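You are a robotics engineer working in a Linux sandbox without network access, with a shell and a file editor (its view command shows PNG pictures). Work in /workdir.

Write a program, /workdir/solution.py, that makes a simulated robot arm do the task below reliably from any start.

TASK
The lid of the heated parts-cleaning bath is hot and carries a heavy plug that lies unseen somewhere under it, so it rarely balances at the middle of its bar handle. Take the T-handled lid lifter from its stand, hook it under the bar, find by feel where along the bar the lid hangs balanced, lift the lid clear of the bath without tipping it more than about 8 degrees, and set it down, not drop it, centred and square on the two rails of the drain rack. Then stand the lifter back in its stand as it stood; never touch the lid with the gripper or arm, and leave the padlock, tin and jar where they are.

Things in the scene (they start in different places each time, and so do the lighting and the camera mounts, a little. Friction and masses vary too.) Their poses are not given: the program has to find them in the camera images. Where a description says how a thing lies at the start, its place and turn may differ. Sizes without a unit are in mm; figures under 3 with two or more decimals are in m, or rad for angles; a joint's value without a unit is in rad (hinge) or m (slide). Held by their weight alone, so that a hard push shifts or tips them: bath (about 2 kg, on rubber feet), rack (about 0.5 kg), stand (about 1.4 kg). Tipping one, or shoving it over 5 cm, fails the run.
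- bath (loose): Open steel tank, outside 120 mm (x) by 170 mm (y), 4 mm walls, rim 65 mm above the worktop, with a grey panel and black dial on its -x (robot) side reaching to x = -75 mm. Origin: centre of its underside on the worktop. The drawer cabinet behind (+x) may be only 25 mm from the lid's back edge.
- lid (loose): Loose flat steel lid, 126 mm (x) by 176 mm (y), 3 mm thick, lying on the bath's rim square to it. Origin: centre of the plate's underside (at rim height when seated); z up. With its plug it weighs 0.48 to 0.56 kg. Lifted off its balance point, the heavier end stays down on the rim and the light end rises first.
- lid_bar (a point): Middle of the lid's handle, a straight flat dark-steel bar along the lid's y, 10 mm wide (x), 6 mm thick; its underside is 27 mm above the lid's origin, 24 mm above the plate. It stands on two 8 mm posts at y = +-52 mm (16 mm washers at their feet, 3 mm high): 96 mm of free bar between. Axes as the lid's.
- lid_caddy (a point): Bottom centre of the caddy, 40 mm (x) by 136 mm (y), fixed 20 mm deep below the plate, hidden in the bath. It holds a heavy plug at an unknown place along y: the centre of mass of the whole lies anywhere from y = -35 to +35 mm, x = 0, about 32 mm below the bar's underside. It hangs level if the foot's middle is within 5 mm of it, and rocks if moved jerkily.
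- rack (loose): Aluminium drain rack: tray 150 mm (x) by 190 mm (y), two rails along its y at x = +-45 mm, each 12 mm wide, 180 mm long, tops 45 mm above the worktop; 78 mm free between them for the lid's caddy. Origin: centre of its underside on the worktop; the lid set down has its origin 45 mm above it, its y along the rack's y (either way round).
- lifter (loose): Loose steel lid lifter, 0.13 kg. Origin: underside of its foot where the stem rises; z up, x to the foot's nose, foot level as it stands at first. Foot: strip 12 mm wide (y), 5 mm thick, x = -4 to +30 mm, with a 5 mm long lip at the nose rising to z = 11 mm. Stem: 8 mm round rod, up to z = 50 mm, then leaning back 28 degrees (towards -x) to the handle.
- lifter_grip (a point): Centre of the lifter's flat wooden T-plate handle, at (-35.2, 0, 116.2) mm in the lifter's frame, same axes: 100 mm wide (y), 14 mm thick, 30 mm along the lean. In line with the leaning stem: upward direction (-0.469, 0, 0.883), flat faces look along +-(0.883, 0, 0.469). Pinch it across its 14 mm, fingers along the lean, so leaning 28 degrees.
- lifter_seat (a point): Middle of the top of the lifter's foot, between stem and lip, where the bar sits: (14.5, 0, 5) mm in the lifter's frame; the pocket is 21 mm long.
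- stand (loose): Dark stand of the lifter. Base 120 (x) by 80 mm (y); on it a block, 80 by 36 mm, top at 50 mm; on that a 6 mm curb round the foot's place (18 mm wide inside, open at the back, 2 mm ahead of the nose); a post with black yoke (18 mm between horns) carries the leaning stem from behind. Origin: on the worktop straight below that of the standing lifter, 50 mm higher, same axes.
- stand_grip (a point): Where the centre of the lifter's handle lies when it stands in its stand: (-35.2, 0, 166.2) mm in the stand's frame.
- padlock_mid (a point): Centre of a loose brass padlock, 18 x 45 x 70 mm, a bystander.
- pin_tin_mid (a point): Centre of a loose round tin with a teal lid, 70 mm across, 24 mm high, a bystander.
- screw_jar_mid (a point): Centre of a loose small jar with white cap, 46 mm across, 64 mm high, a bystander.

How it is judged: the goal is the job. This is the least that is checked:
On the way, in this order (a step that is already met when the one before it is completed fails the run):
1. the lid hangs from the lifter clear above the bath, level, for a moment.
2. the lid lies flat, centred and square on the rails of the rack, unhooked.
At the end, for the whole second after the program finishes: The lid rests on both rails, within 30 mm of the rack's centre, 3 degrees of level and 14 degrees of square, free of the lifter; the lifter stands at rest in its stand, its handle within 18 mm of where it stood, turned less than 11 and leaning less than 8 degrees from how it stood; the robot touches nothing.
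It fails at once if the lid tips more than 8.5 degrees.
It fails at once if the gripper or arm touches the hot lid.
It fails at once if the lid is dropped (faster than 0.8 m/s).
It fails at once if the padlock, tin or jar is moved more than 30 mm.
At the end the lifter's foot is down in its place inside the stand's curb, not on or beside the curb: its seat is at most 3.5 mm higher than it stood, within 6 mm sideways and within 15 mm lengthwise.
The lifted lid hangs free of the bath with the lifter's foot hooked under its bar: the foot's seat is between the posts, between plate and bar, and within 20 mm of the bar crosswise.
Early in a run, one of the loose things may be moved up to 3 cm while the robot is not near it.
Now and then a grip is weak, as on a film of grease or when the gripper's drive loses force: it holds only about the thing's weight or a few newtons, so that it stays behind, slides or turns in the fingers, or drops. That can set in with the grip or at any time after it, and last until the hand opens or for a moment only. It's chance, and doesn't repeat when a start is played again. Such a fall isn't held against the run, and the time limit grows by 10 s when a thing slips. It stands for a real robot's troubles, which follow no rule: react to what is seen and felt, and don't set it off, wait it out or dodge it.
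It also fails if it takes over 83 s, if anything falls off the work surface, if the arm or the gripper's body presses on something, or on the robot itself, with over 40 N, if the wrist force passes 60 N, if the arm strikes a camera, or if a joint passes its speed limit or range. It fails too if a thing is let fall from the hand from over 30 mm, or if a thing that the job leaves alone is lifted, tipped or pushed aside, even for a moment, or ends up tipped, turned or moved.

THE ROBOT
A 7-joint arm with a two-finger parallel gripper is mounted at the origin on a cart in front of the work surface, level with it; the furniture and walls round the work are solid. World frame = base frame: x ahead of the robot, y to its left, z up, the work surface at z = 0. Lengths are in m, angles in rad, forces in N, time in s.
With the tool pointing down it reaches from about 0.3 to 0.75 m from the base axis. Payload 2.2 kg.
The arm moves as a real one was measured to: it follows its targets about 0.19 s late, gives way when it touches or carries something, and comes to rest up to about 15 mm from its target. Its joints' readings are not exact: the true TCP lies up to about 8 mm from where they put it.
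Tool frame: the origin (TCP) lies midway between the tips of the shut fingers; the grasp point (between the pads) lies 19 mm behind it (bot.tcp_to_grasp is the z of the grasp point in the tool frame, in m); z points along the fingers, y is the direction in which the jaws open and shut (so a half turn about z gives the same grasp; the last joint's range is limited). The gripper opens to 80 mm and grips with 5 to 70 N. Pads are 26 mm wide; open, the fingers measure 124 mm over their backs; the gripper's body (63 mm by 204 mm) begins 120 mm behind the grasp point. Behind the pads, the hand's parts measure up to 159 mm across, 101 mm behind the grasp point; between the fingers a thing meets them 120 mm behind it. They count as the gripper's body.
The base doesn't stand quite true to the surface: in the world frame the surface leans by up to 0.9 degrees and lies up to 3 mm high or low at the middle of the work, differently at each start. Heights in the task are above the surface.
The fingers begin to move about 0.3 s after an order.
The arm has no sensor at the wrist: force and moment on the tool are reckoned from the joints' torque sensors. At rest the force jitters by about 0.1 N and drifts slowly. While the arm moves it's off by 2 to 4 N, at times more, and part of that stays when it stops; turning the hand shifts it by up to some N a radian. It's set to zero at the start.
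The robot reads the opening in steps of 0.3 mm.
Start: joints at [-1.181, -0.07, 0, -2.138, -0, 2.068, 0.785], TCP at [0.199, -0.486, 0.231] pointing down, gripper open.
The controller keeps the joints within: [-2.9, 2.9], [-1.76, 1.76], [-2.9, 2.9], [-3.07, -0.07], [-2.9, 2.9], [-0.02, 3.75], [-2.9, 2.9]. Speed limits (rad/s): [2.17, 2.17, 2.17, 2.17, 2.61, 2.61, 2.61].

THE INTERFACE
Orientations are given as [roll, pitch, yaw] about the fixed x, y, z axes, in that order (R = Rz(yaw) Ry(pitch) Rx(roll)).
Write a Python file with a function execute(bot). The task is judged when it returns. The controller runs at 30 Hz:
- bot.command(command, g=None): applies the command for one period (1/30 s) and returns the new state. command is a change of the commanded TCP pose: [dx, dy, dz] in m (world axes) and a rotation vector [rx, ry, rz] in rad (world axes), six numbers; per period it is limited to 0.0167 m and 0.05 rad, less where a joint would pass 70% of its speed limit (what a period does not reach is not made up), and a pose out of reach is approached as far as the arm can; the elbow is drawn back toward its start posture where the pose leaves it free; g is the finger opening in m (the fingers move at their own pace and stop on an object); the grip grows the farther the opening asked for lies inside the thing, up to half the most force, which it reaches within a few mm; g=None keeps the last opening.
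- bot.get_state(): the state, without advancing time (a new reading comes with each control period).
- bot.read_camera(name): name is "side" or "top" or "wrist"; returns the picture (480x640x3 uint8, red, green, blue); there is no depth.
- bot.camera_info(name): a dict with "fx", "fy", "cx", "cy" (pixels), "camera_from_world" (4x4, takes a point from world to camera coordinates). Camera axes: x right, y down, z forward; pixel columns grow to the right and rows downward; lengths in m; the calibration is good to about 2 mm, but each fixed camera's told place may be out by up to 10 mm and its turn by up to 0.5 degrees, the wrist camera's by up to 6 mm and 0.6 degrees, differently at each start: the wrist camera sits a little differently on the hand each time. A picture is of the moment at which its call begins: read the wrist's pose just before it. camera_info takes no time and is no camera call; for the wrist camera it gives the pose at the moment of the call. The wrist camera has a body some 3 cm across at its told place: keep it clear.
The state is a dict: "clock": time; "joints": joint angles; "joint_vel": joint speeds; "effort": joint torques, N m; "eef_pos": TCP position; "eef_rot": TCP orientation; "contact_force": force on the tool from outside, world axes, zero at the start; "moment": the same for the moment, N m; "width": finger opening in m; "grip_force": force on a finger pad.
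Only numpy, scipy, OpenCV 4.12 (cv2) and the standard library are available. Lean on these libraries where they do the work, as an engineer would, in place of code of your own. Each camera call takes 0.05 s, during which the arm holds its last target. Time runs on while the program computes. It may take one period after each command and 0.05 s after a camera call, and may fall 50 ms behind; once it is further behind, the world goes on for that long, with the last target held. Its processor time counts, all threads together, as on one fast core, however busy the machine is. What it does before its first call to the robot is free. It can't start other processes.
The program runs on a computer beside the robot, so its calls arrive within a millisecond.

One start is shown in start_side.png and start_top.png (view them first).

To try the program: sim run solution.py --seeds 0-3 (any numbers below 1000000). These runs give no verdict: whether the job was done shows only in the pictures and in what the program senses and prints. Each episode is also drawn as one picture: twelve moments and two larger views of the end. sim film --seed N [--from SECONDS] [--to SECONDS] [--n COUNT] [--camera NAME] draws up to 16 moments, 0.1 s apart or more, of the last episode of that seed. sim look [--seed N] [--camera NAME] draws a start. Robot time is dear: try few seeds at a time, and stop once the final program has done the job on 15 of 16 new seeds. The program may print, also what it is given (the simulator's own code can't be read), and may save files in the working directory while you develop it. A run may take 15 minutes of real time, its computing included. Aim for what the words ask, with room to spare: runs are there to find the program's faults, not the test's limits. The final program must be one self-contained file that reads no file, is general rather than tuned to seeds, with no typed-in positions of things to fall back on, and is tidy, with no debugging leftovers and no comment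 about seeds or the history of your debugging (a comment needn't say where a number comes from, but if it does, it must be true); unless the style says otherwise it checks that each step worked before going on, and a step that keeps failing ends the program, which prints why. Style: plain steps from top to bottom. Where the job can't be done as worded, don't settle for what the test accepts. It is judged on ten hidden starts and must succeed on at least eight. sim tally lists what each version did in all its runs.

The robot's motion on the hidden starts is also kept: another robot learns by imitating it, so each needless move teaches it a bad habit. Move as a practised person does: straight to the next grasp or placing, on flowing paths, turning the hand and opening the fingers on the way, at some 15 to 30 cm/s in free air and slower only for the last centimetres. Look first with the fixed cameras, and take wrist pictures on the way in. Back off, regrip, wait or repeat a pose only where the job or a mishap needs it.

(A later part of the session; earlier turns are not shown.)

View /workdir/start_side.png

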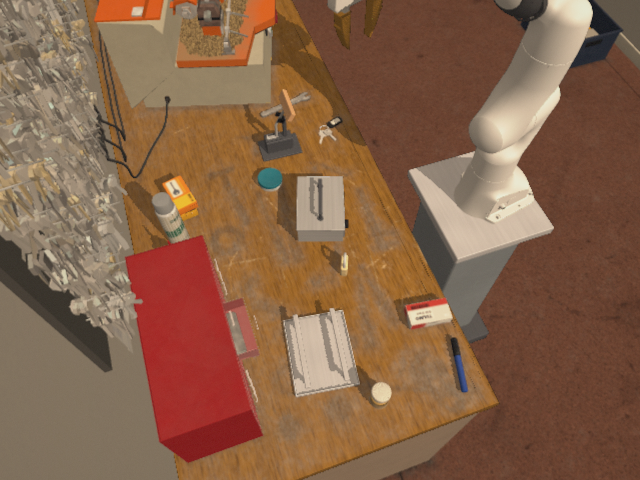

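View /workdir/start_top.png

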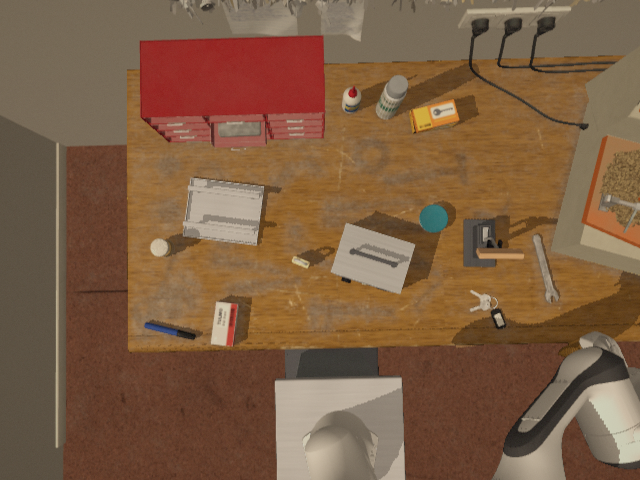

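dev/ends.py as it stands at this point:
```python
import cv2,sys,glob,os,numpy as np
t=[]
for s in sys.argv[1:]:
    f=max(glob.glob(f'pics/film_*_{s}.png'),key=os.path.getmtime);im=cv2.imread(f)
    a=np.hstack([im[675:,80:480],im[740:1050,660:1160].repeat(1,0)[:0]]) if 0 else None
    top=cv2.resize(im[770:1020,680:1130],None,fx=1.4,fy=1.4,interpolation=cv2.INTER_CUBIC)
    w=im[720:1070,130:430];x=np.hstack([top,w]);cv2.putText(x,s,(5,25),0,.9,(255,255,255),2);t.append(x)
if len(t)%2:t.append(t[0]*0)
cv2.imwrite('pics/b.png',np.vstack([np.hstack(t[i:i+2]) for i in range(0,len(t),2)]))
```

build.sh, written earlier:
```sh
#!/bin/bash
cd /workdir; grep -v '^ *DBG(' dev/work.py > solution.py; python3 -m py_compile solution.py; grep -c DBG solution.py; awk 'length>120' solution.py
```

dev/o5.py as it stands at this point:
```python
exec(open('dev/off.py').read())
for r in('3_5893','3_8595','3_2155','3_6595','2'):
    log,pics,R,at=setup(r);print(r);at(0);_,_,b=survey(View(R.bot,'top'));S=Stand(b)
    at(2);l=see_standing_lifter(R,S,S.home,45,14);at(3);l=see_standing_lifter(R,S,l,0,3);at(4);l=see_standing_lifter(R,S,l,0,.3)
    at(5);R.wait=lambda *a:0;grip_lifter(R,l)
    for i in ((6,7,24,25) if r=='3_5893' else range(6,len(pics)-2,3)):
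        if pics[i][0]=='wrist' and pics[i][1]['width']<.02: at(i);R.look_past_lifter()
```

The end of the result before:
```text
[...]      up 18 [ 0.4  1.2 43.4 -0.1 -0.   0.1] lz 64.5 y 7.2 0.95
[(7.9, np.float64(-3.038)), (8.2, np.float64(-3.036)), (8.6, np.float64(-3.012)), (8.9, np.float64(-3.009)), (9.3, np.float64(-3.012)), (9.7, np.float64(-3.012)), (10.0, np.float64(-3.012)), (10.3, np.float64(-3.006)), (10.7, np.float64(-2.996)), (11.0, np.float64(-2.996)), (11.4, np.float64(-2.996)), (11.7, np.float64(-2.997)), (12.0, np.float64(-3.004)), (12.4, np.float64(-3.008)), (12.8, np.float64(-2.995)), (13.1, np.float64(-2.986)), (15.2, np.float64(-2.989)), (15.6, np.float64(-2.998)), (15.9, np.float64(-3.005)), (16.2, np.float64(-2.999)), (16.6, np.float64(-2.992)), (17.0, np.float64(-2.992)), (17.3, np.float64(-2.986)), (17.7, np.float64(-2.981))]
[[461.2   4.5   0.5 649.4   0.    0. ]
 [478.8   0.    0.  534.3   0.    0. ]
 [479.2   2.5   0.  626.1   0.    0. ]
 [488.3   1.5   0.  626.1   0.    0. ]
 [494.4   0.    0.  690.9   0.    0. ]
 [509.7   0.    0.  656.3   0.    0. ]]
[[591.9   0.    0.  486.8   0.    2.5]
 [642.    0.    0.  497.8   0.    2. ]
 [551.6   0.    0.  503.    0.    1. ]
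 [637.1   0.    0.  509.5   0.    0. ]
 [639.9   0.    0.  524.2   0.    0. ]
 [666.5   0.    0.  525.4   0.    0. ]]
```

```bash
cd /workdir && dev/build.sh; sim run solution.py --seeds 300-305 | grep -v drawn; python3 dev/ends.py 300 301 302 303 304 305
```

View /workdir/pics/b.png

```text
0
seed 300: ran (29.03 s, 0.32 s of it while the program computed)
  peaks (forces smoothed over 0.04 s; joint_speed as a share of its limit): {'wrist_N': 7.12, 'joint_speed': 0.5}
  printed:
    at y = -0 mm: 4.7 N, raised 4.3 mm, tilt +3.2 degrees
    at y = -19 mm: 5.7 N, raised 3.4 mm, tilt +2.8 degrees
    at y = -29 mm: 6.4 N, raised 9.8 mm, tilt -1.1 degrees
    done: the lid is on the rack and the lifter in its stand
seed 301: ran (26.9 s, 0.3 s of it while the program computed)
  peaks (forces smoothed over 0.04 s; joint_speed as a share of its limit): {'wrist_N': 7.25, 'joint_speed': 0.52}
  printed:
    at y = -0 mm: 5.9 N, raised 4.8 mm, tilt +4.1 degrees
    at y = -15 mm: 6.4 N, raised 8.6 mm, tilt +0.0 degrees
    done: the lid is on the rack and the lifter in its stand
seed 302: ran (32.34 s, 0.21 s of it while the program computed)
  peaks (forces smoothed over 0.04 s; joint_speed as a share of its limit): {'wrist_N': 6.91, 'joint_speed': 0.52}
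  printed:
    the grip on the lifter is not sound; gripping again
    at y = +2 mm: 5.8 N, raised 4.7 mm, tilt -3.4 degrees
    at y = +18 mm: 5.5 N, raised 8.4 mm, tilt +1.6 degrees
    done: the lid is on the rack and the lifter in its stand
seed 303: ran (28.97 s, 0.38 s of it while the program computed)
  peaks (forces smoothed over 0.04 s; joint_speed as a share of its limit): {'wrist_N': 7.1, 'joint_speed': 0.5}
  printed:
    at y = -0 mm: 5.6 N, raised 4.3 mm, tilt +3.3 degrees
    at y = -16 mm: 5.5 N, raised 4.8 mm, tilt -2.7 degrees
    at y = -8 mm: 5.9 N, raised 8.6 mm, tilt +0.0 degrees
    done: the lid is on the rack and the lifter in its stand
seed 304: ran (32.34 s, 0.31 s of it while the program computed)
  peaks (forces smoothed over 0.04 s; joint_speed as a share of its limit): {'wrist_N': 6.63, 'joint_speed': 0.51}
  printed:
    the grip on the lifter is not sound; gripping again
    at y = -0 mm: 4.1 N, raised 4.1 mm, tilt +2.9 degrees
    at y = -21 mm: 4.9 N, raised 9.3 mm, tilt +0.1 degrees
    done: the lid is on the rack and the lifter in its stand
seed 305: ran (26.4 s, 0.32 s of it while the program computed)
  peaks (forces smoothed over 0.04 s; joint_speed as a share of its limit): {'wrist_N': 6.48, 'joint_speed': 0.38}
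  printed:
    at y = +1 mm: 4.0 N, raised 4.1 mm, tilt +2.9 degrees
    at y = -21 mm: 5.3 N, raised 8.8 mm, tilt -0.2 degrees
    done: the lid is on the rack and the lifter in its stand
6 run
```

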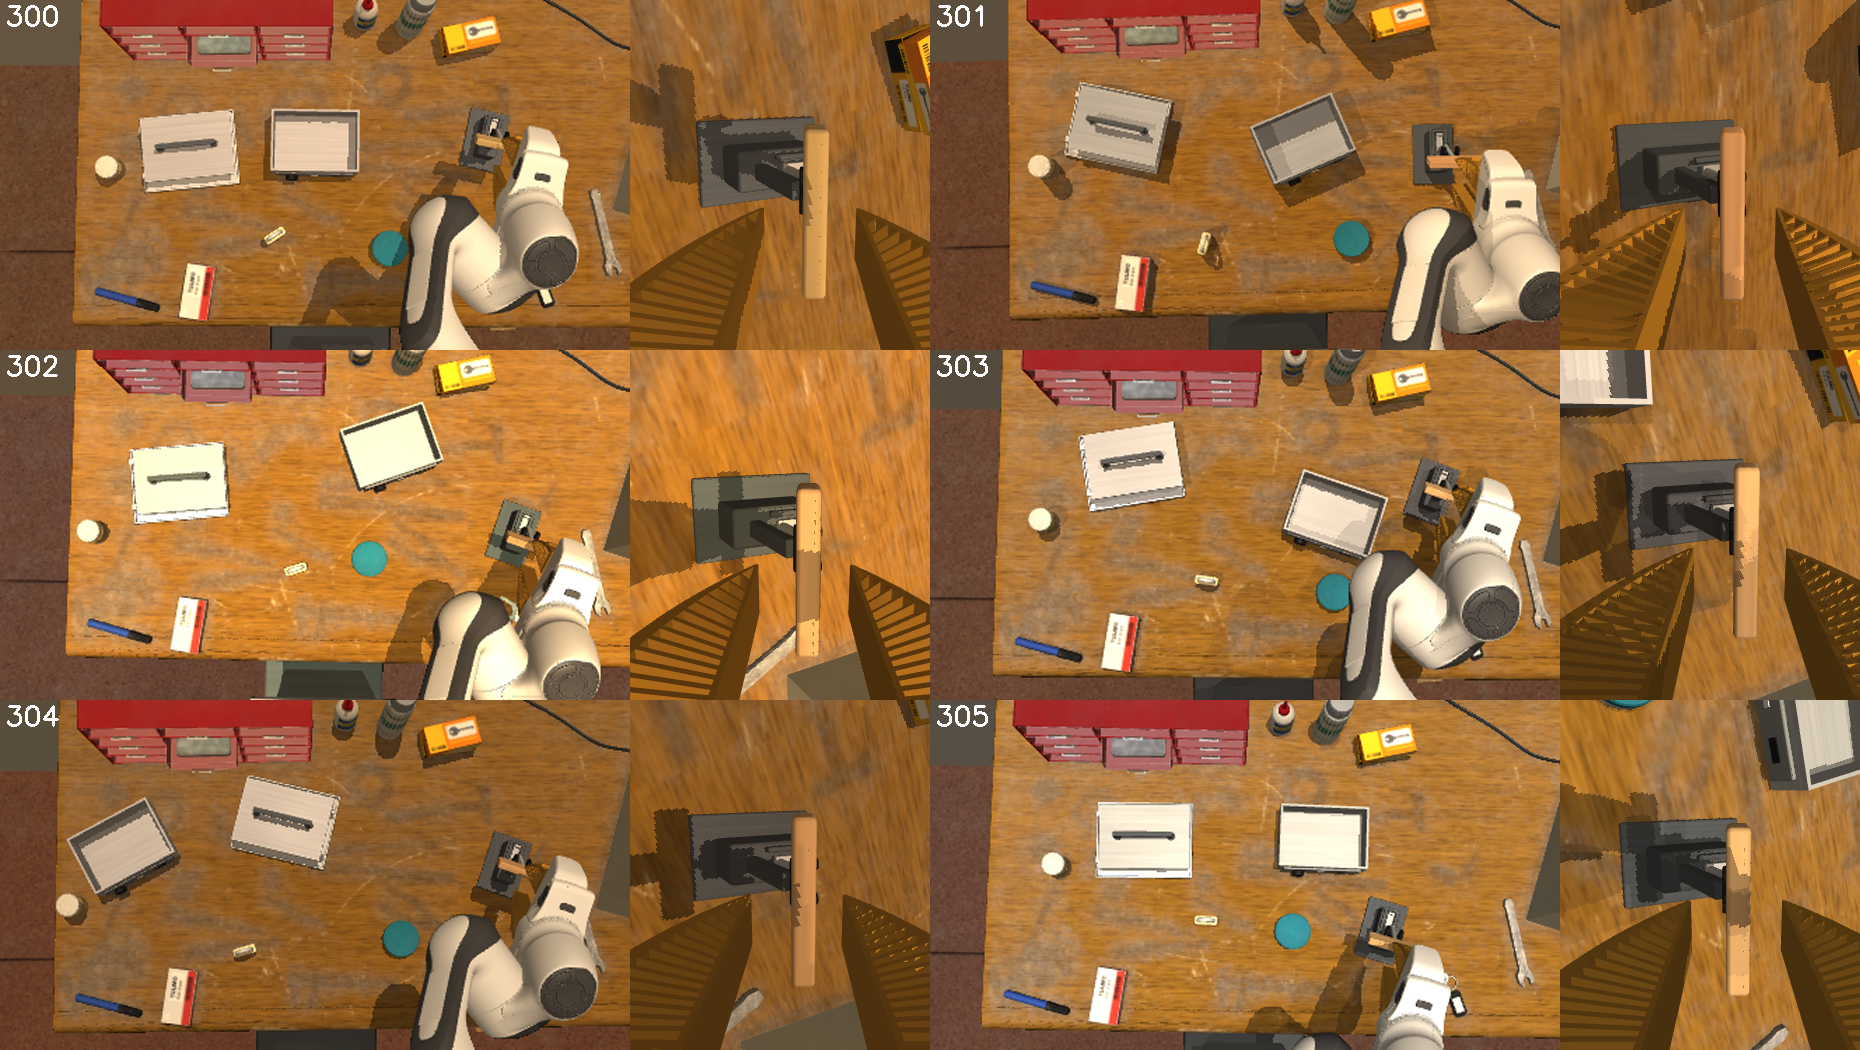

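```bash
cd /workdir && sim film --seed 302 --from 4.6 --to 6.4 --n 12 --camera wrist; sim film --seed 304 --from 4.6 --to 6.4 --n 12 --camera wrist; python3 -c "
import cv2,glob,os,numpy as np
f=[max(glob.glob(f'pics/part_*_{s}.png'),key=os.path.getmtime) for s in (302,304)]
t=[]
for x in f:
    im=cv2.imread(x);t.append(np.hstack([cv2.resize(im[r*225+40:r*225+225,c*300+110:c*300+190],None,fx=2,fy=2.0,interpolation=cv2.INTER_CUBIC) for r in range(3) for c in range(4)]))
cv2.imwrite('pics/b.png',np.vstack(t))"; sim tally | tail -4
```

View /workdir/pics/b.png

```text
picture: /workdir/pics/part_2_302.png
picture: /workdir/pics/part_3_304.png
version 10, solution.py: 10 runs, on seeds 200-209; peak wrist force 7 N, highest fall 0 mm, largest shift of a thing to be left alone 0 mm
version 11, dev/try.py: 2 runs, on seeds 205,209; peak wrist force 2 N, highest fall 0 mm, largest shift of a thing to be left alone 0 mm
version 12, dev/try.py: 3 runs, on seeds 205,208-209; peak wrist force 7 N, highest fall 0 mm, largest shift of a thing to be left alone 0 mm
version 13, solution.py as it stands: 6 runs, on seeds 300-305; peak wrist force 7 N, highest fall 1 mm, largest shift of a thing to be left alone 0 mm
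```

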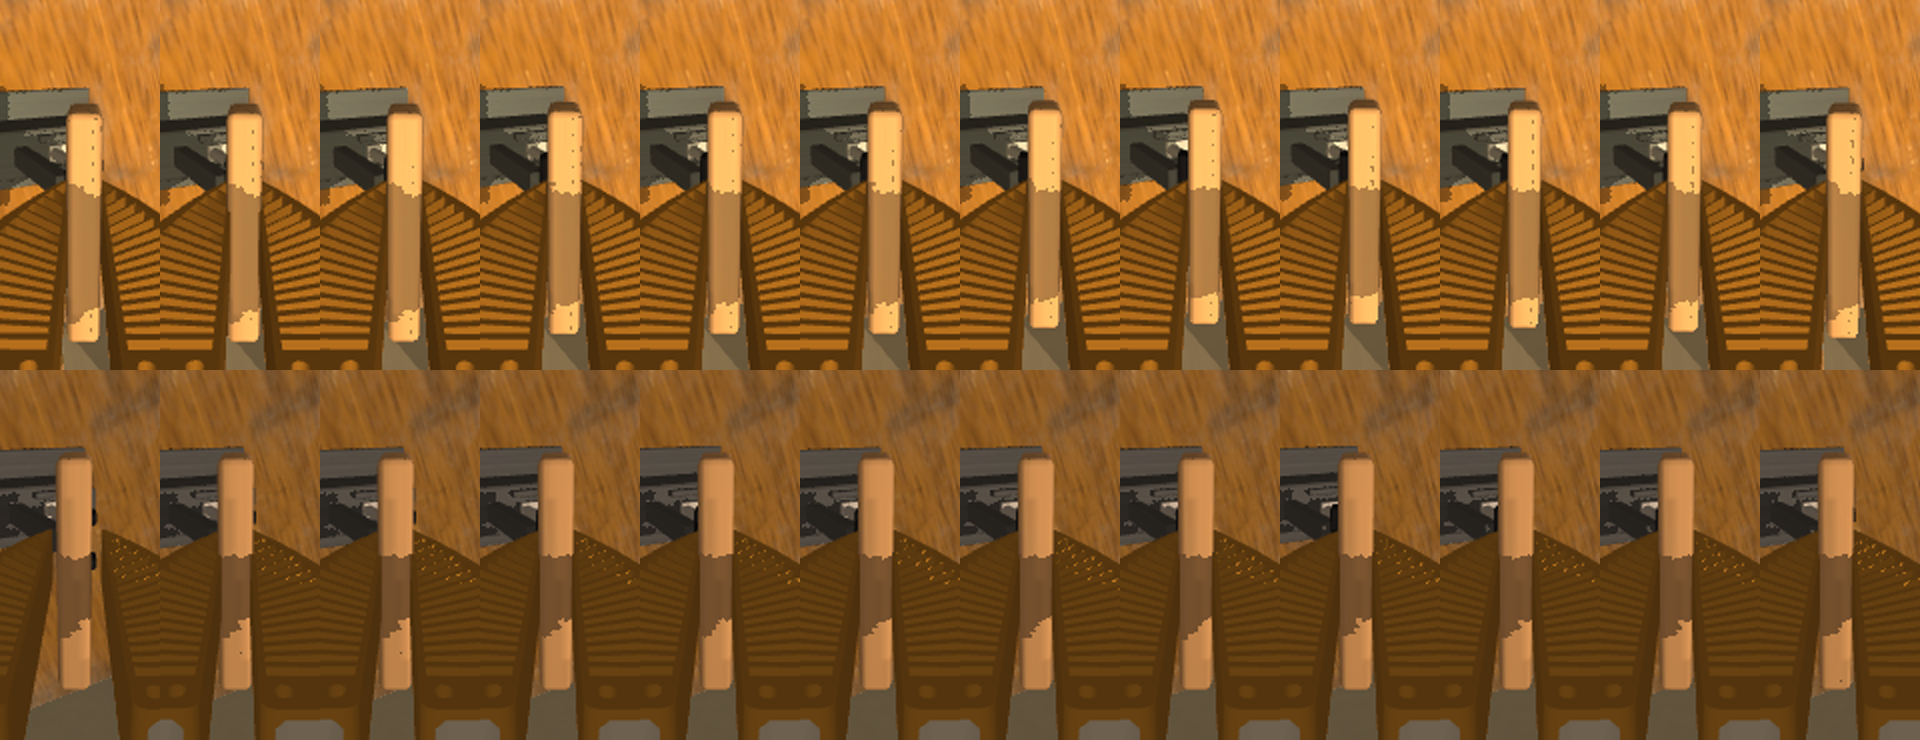

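```bash
cd /workdir && export OPENBLAS_NUM_THREADS=1; cat > dev/o18.py <<'E'
exec(open('dev/off.py').read())
im=cv2.imread('pics/part_3_304.png')[...,::-1].astype(float);print('304 film',[round(float(tint_of(im[y-2:y+2,447:450].mean((0,1)))),2) for y in (140,150,160,175,190)])
def DBG(*a):pass
for f in sorted(glob.glob('data/run[2-8]_*')):
    r=f[8:-4];log,pics,R,at=setup(r);A=[]
    for i,p in enumerate(pics):
        if p[0]=='wrist' and .008<p[1]['width']<.016:
            at(i);R.held=inv(PINCH);v,tool=R.look();spots=apply(R.held,FAR_END)+np.outer(np.arange(12,35,.5),(0,0,MM))[:,None]
            t=tint_of(sample(v.rgb,v.project(apply(tool,spots))).mean(1));A.append((t.min(),t.max()))
    if A:print(r,'%.2f %.2f'%(np.min(A),np.max(A)),end=' | ')
E
python3 dev/o18.py
```

```text
304 film [0.43, 0.43, 0.44, 0.44, 0.44]
2_8520 0.35 0.37 | 3_2155 0.23 0.37 | 3_5893 0.33 0.58 | 3_6595 0.33 0.41 | 3_8595 0.35 0.40 | 4_5893 0.30 0.59 | 4_6595 0.29 0.41 | 4_8502 0.29 0.37 | 4_9979 0.29 0.39 | 5_1911 0.33 0.42 | 5_4759 0.38 0.42 | 5_5109 0.38 0.42 | 5_5475 0.41 0.45 | 5_8108 0.34 0.37 | 6_1070 0.29 0.37 | 6_2909 0.35 0.37 | 6_4759 0.38 0.42 | 6_8108 0.33 0.37 | 7_4479 0.37 0.40 | 8_132 0.33 0.39 | 8_4479 0.23 0.40 | 8_4589 0.39 0.41 |
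```

```bash
cd /workdir && sim run solution.py --seeds 306-310 | grep -v drawn; python3 dev/ends.py 306 307 308 309 310
```

View /workdir/pics/b.png

```text
seed 306: ran (25.66 s, 0.62 s of it while the program computed)
  peaks (forces smoothed over 0.04 s; joint_speed as a share of its limit): {'wrist_N': 6.63, 'joint_speed': 0.39}
  printed:
    at y = -0 mm: 4.9 N, raised 4.1 mm, tilt +2.7 degrees
    at y = -17 mm: 4.9 N, raised 9.0 mm, tilt -0.7 degrees
    done: the lid is on the rack and the lifter in its stand
seed 307: ran (30.71 s, 0.69 s of it while the program computed)
  peaks (forces smoothed over 0.04 s; joint_speed as a share of its limit): {'wrist_N': 7.2, 'joint_speed': 0.44}
  printed:
    at y = +0 mm: 3.7 N, raised 3.8 mm, tilt -2.5 degrees
    at y = +23 mm: 5.1 N, raised 3.8 mm, tilt -3.6 degrees
    at y = +33 mm: 5.9 N, raised 10.1 mm, tilt +0.2 degrees
    done: the lid is on the rack and the lifter in its stand
seed 308: ran (27.88 s, 0.58 s of it while the program computed)
  peaks (forces smoothed over 0.04 s; joint_speed as a share of its limit): {'wrist_N': 6.81, 'joint_speed': 0.49}
  printed:
    at y = +1 mm: 5.6 N, raised 4.8 mm, tilt -4.0 degrees
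    at y = +19 mm: 5.2 N, raised 4.7 mm, tilt +3.4 degrees
    at y = +9 mm: 5.5 N, raised 8.1 mm, tilt -0.3 degrees
    done: the lid is on the rack and the lifter in its stand
seed 309: ran (27.32 s, 0.68 s of it while the program computed)
  peaks (forces smoothed over 0.04 s; joint_speed as a share of its limit): {'wrist_N': 6.94, 'joint_speed': 0.47}
  printed:
    at y = +1 mm: 5.5 N, raised 7.4 mm, tilt -4.4 degrees
    at y = +18 mm: 5.3 N, raised 8.4 mm, tilt -1.0 degrees
    done: the lid is on the rack and the lifter in its stand
seed 310: ran (24.49 s, 0.23 s of it while the program computed)
  peaks (forces smoothed over 0.04 s; joint_speed as a share of its limit): {'wrist_N': 6.81, 'joint_speed': 0.52}
  printed:
    at y = +1 mm: 4.8 N, raised 7.6 mm, tilt -0.0 degrees
    done: the lid is on the rack and the lifter in its stand
5 run
```

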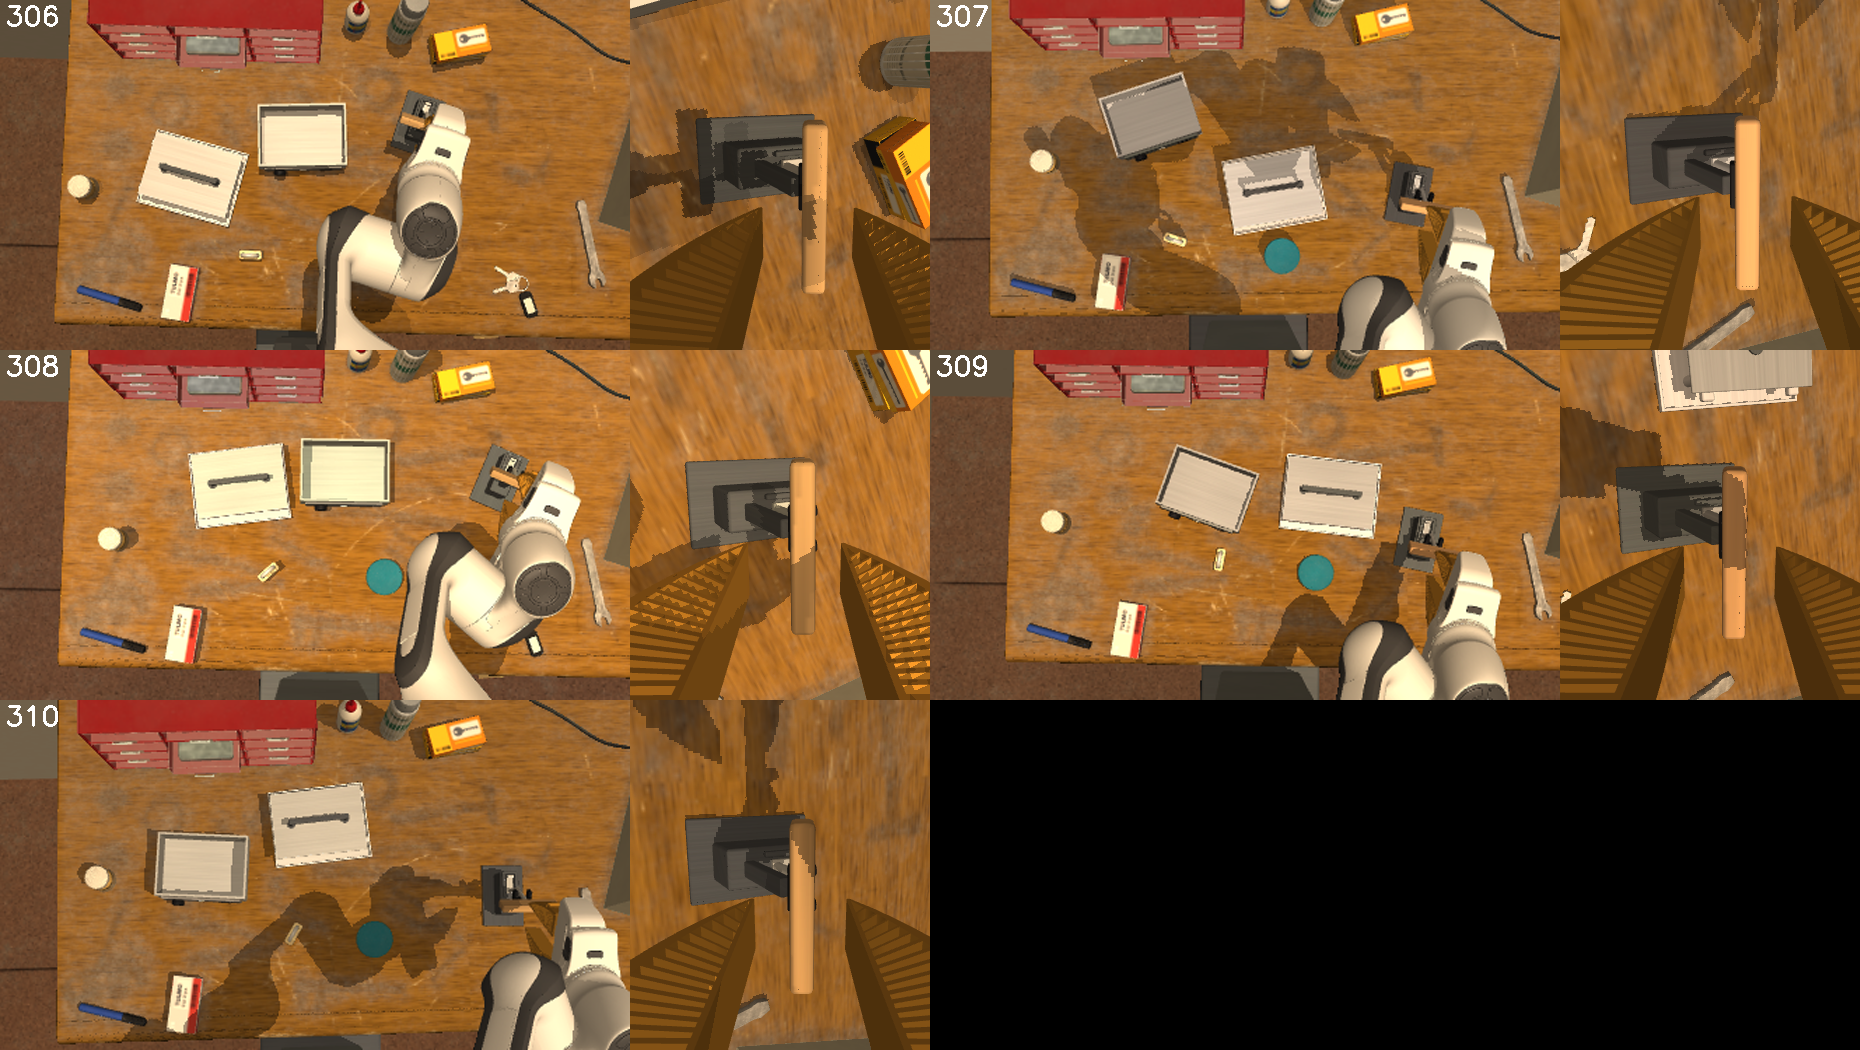

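```bash
cd /workdir && sim run solution.py --seeds 311-315 | grep -v drawn; python3 dev/ends.py 311 312 313 314 315; sim tally | tail -1
```

View /workdir/pics/b.png

```text
seed 311: ran (25.61 s, 0.36 s of it while the program computed)
  peaks (forces smoothed over 0.04 s; joint_speed as a share of its limit): {'wrist_N': 7.24, 'joint_speed': 0.33}
  printed:
    at y = +0 mm: 5.2 N, raised 3.9 mm, tilt -2.8 degrees
    at y = +17 mm: 5.7 N, raised 8.8 mm, tilt -0.6 degrees
    done: the lid is on the rack and the lifter in its stand
seed 312: ran (28.54 s, 0.23 s of it while the program computed)
  peaks (forces smoothed over 0.04 s; joint_speed as a share of its limit): {'wrist_N': 6.89, 'joint_speed': 0.56}
  printed:
    at y = +1 mm: 3.6 N, raised 4.1 mm, tilt +2.4 degrees
    at y = -23 mm: 6.2 N, raised 9.3 mm, tilt -0.2 degrees
    done: the lid is on the rack and the lifter in its stand
seed 313: ran (23.91 s, 0.24 s of it while the program computed)
  peaks (forces smoothed over 0.04 s; joint_speed as a share of its limit): {'wrist_N': 6.65, 'joint_speed': 0.48}
  printed:
    at y = +0 mm: 4.9 N, raised 7.5 mm, tilt -1.0 degrees
    done: the lid is on the rack and the lifter in its stand
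seed 314: ran (25.83 s, 0.27 s of it while the program computed)
  peaks (forces smoothed over 0.04 s; joint_speed as a share of its limit): {'wrist_N': 6.55, 'joint_speed': 0.46}
  printed:
    at y = -0 mm: 3.7 N, raised 5.4 mm, tilt +4.7 degrees
    at y = -22 mm: 4.4 N, raised 8.8 mm, tilt -0.4 degrees
    done: the lid is on the rack and the lifter in its stand
seed 315: ran (27.77 s, 0.32 s of it while the program computed)
  peaks (forces smoothed over 0.04 s; joint_speed as a share of its limit): {'wrist_N': 7.22, 'joint_speed': 0.43}
  printed:
    at y = +1 mm: 3.3 N, raised 4.7 mm, tilt -2.5 degrees
    at y = +24 mm: 7.5 N, raised 8.9 mm, tilt -1.3 degrees
    done: the lid is on the rack and the lifter in its stand
5 run
version 13, solution.py as it stands: 16 runs, on seeds 300-315; peak wrist force 7 N, highest fall 1 mm, largest shift of a thing to be left alone 0 mm
```

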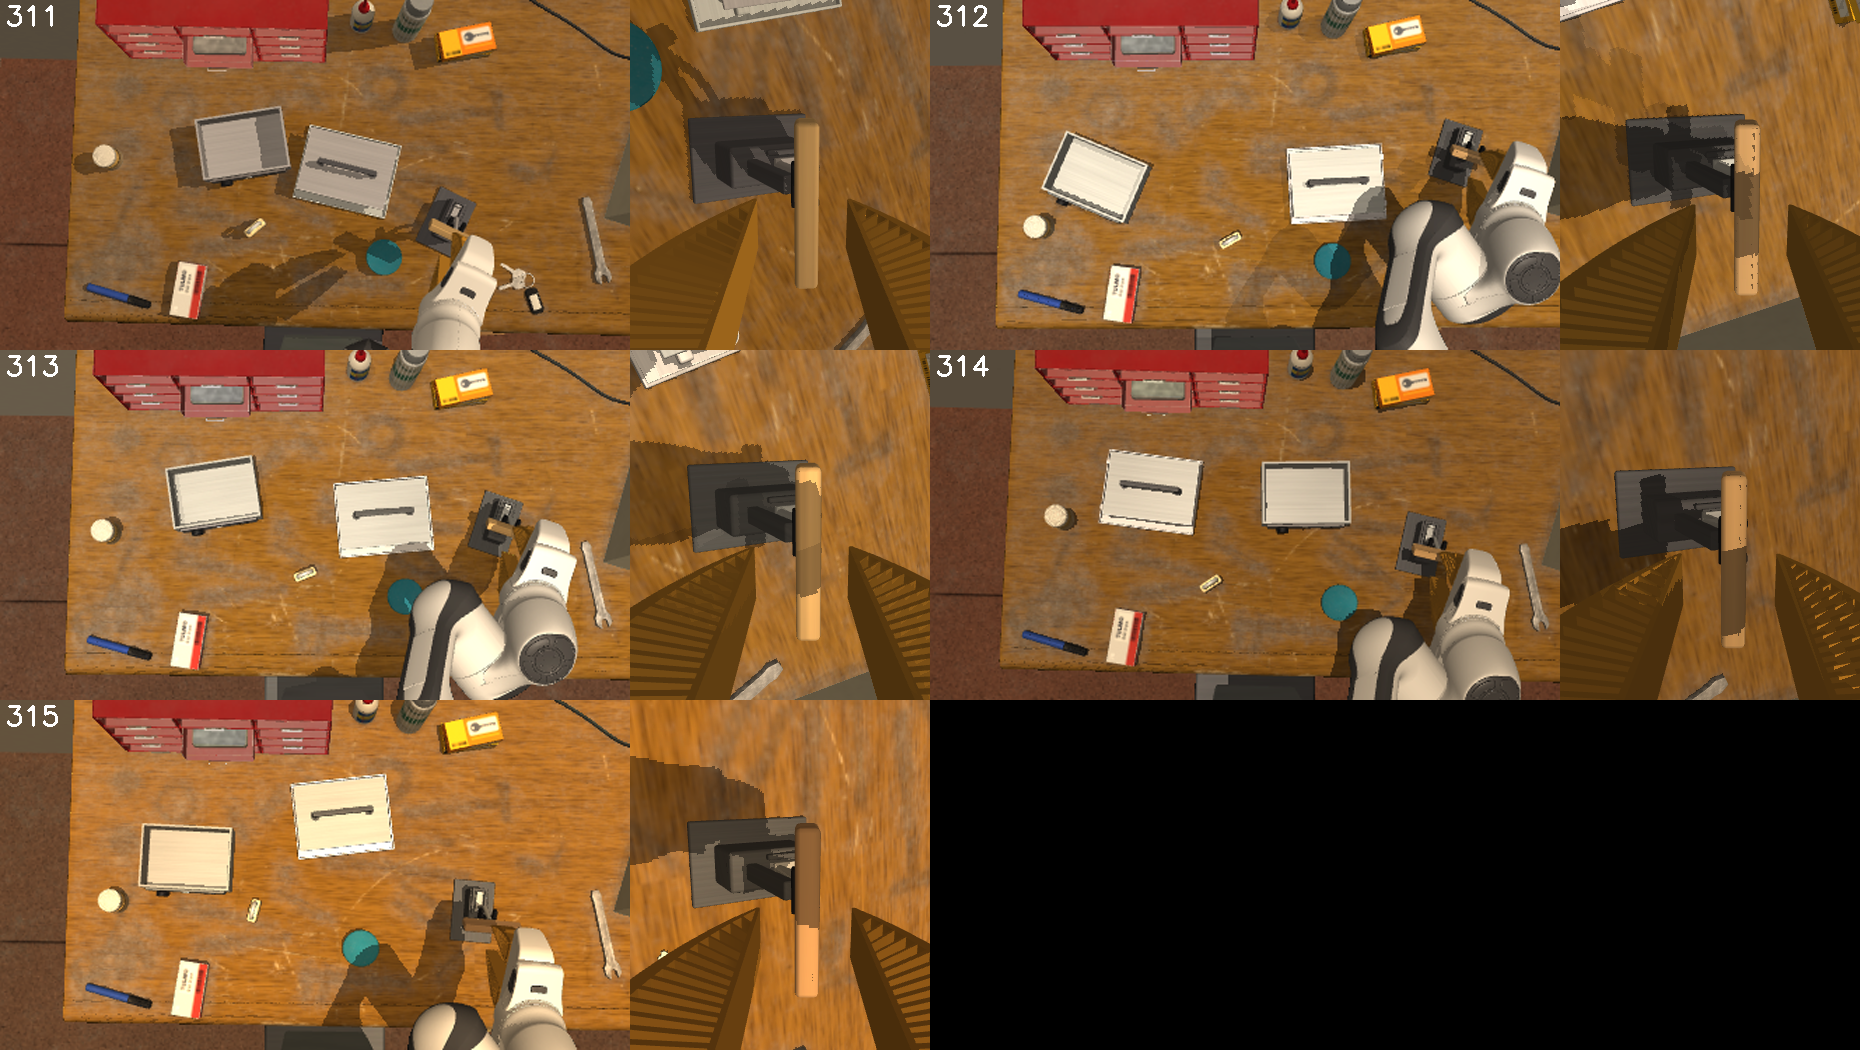

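```bash
cd /workdir && grep -n -i -E 'DBG|seed|debug|open\(|pickle|^import|^from' solution.py; wc -l solution.py; sim film --seed 302 --from 19.4 --to 24.5 --n 16 --camera wrist
```

View /workdir/pics/part_4_302.png

```text
6:import cv2
7:import numpy as np
8:from scipy.spatial.transform import Rotation
962 solution.py
picture: /workdir/pics/part_4_302.png
```

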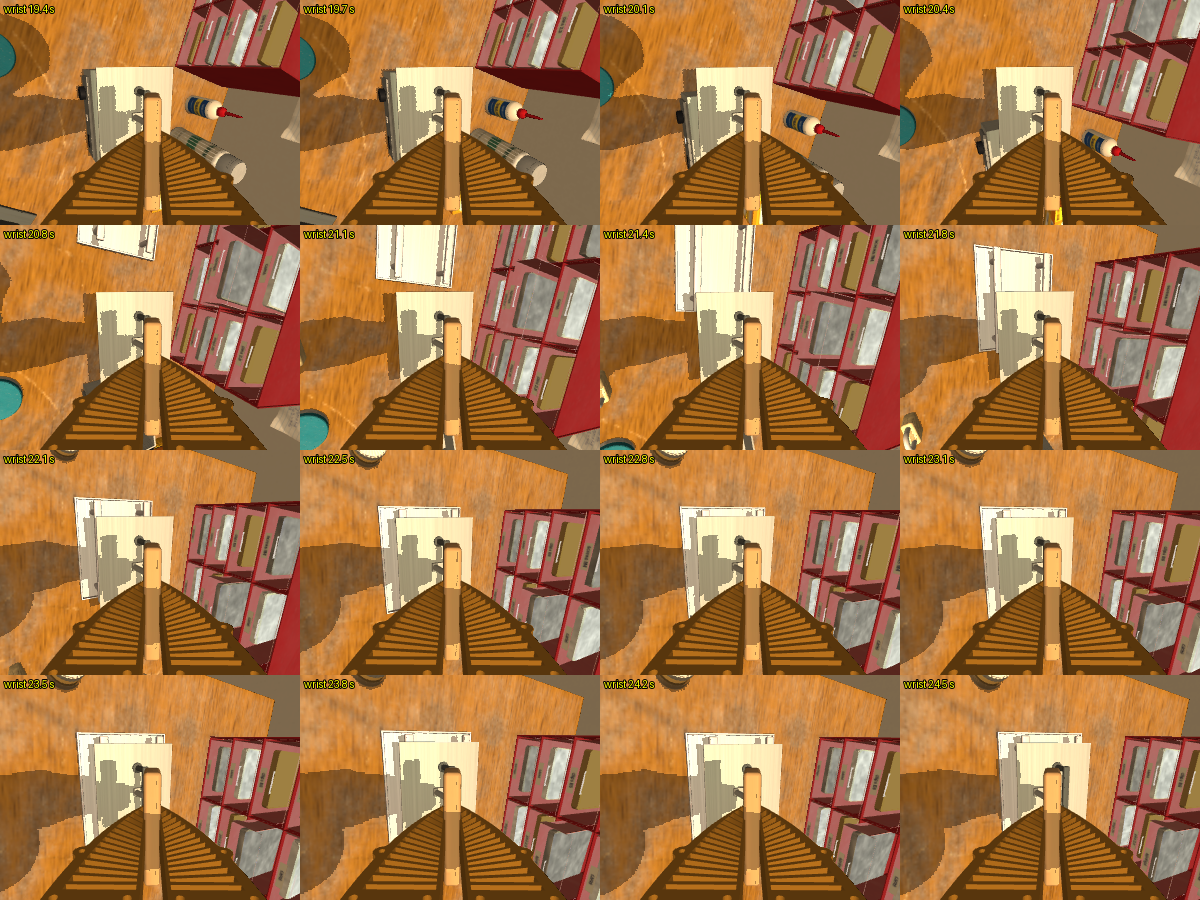

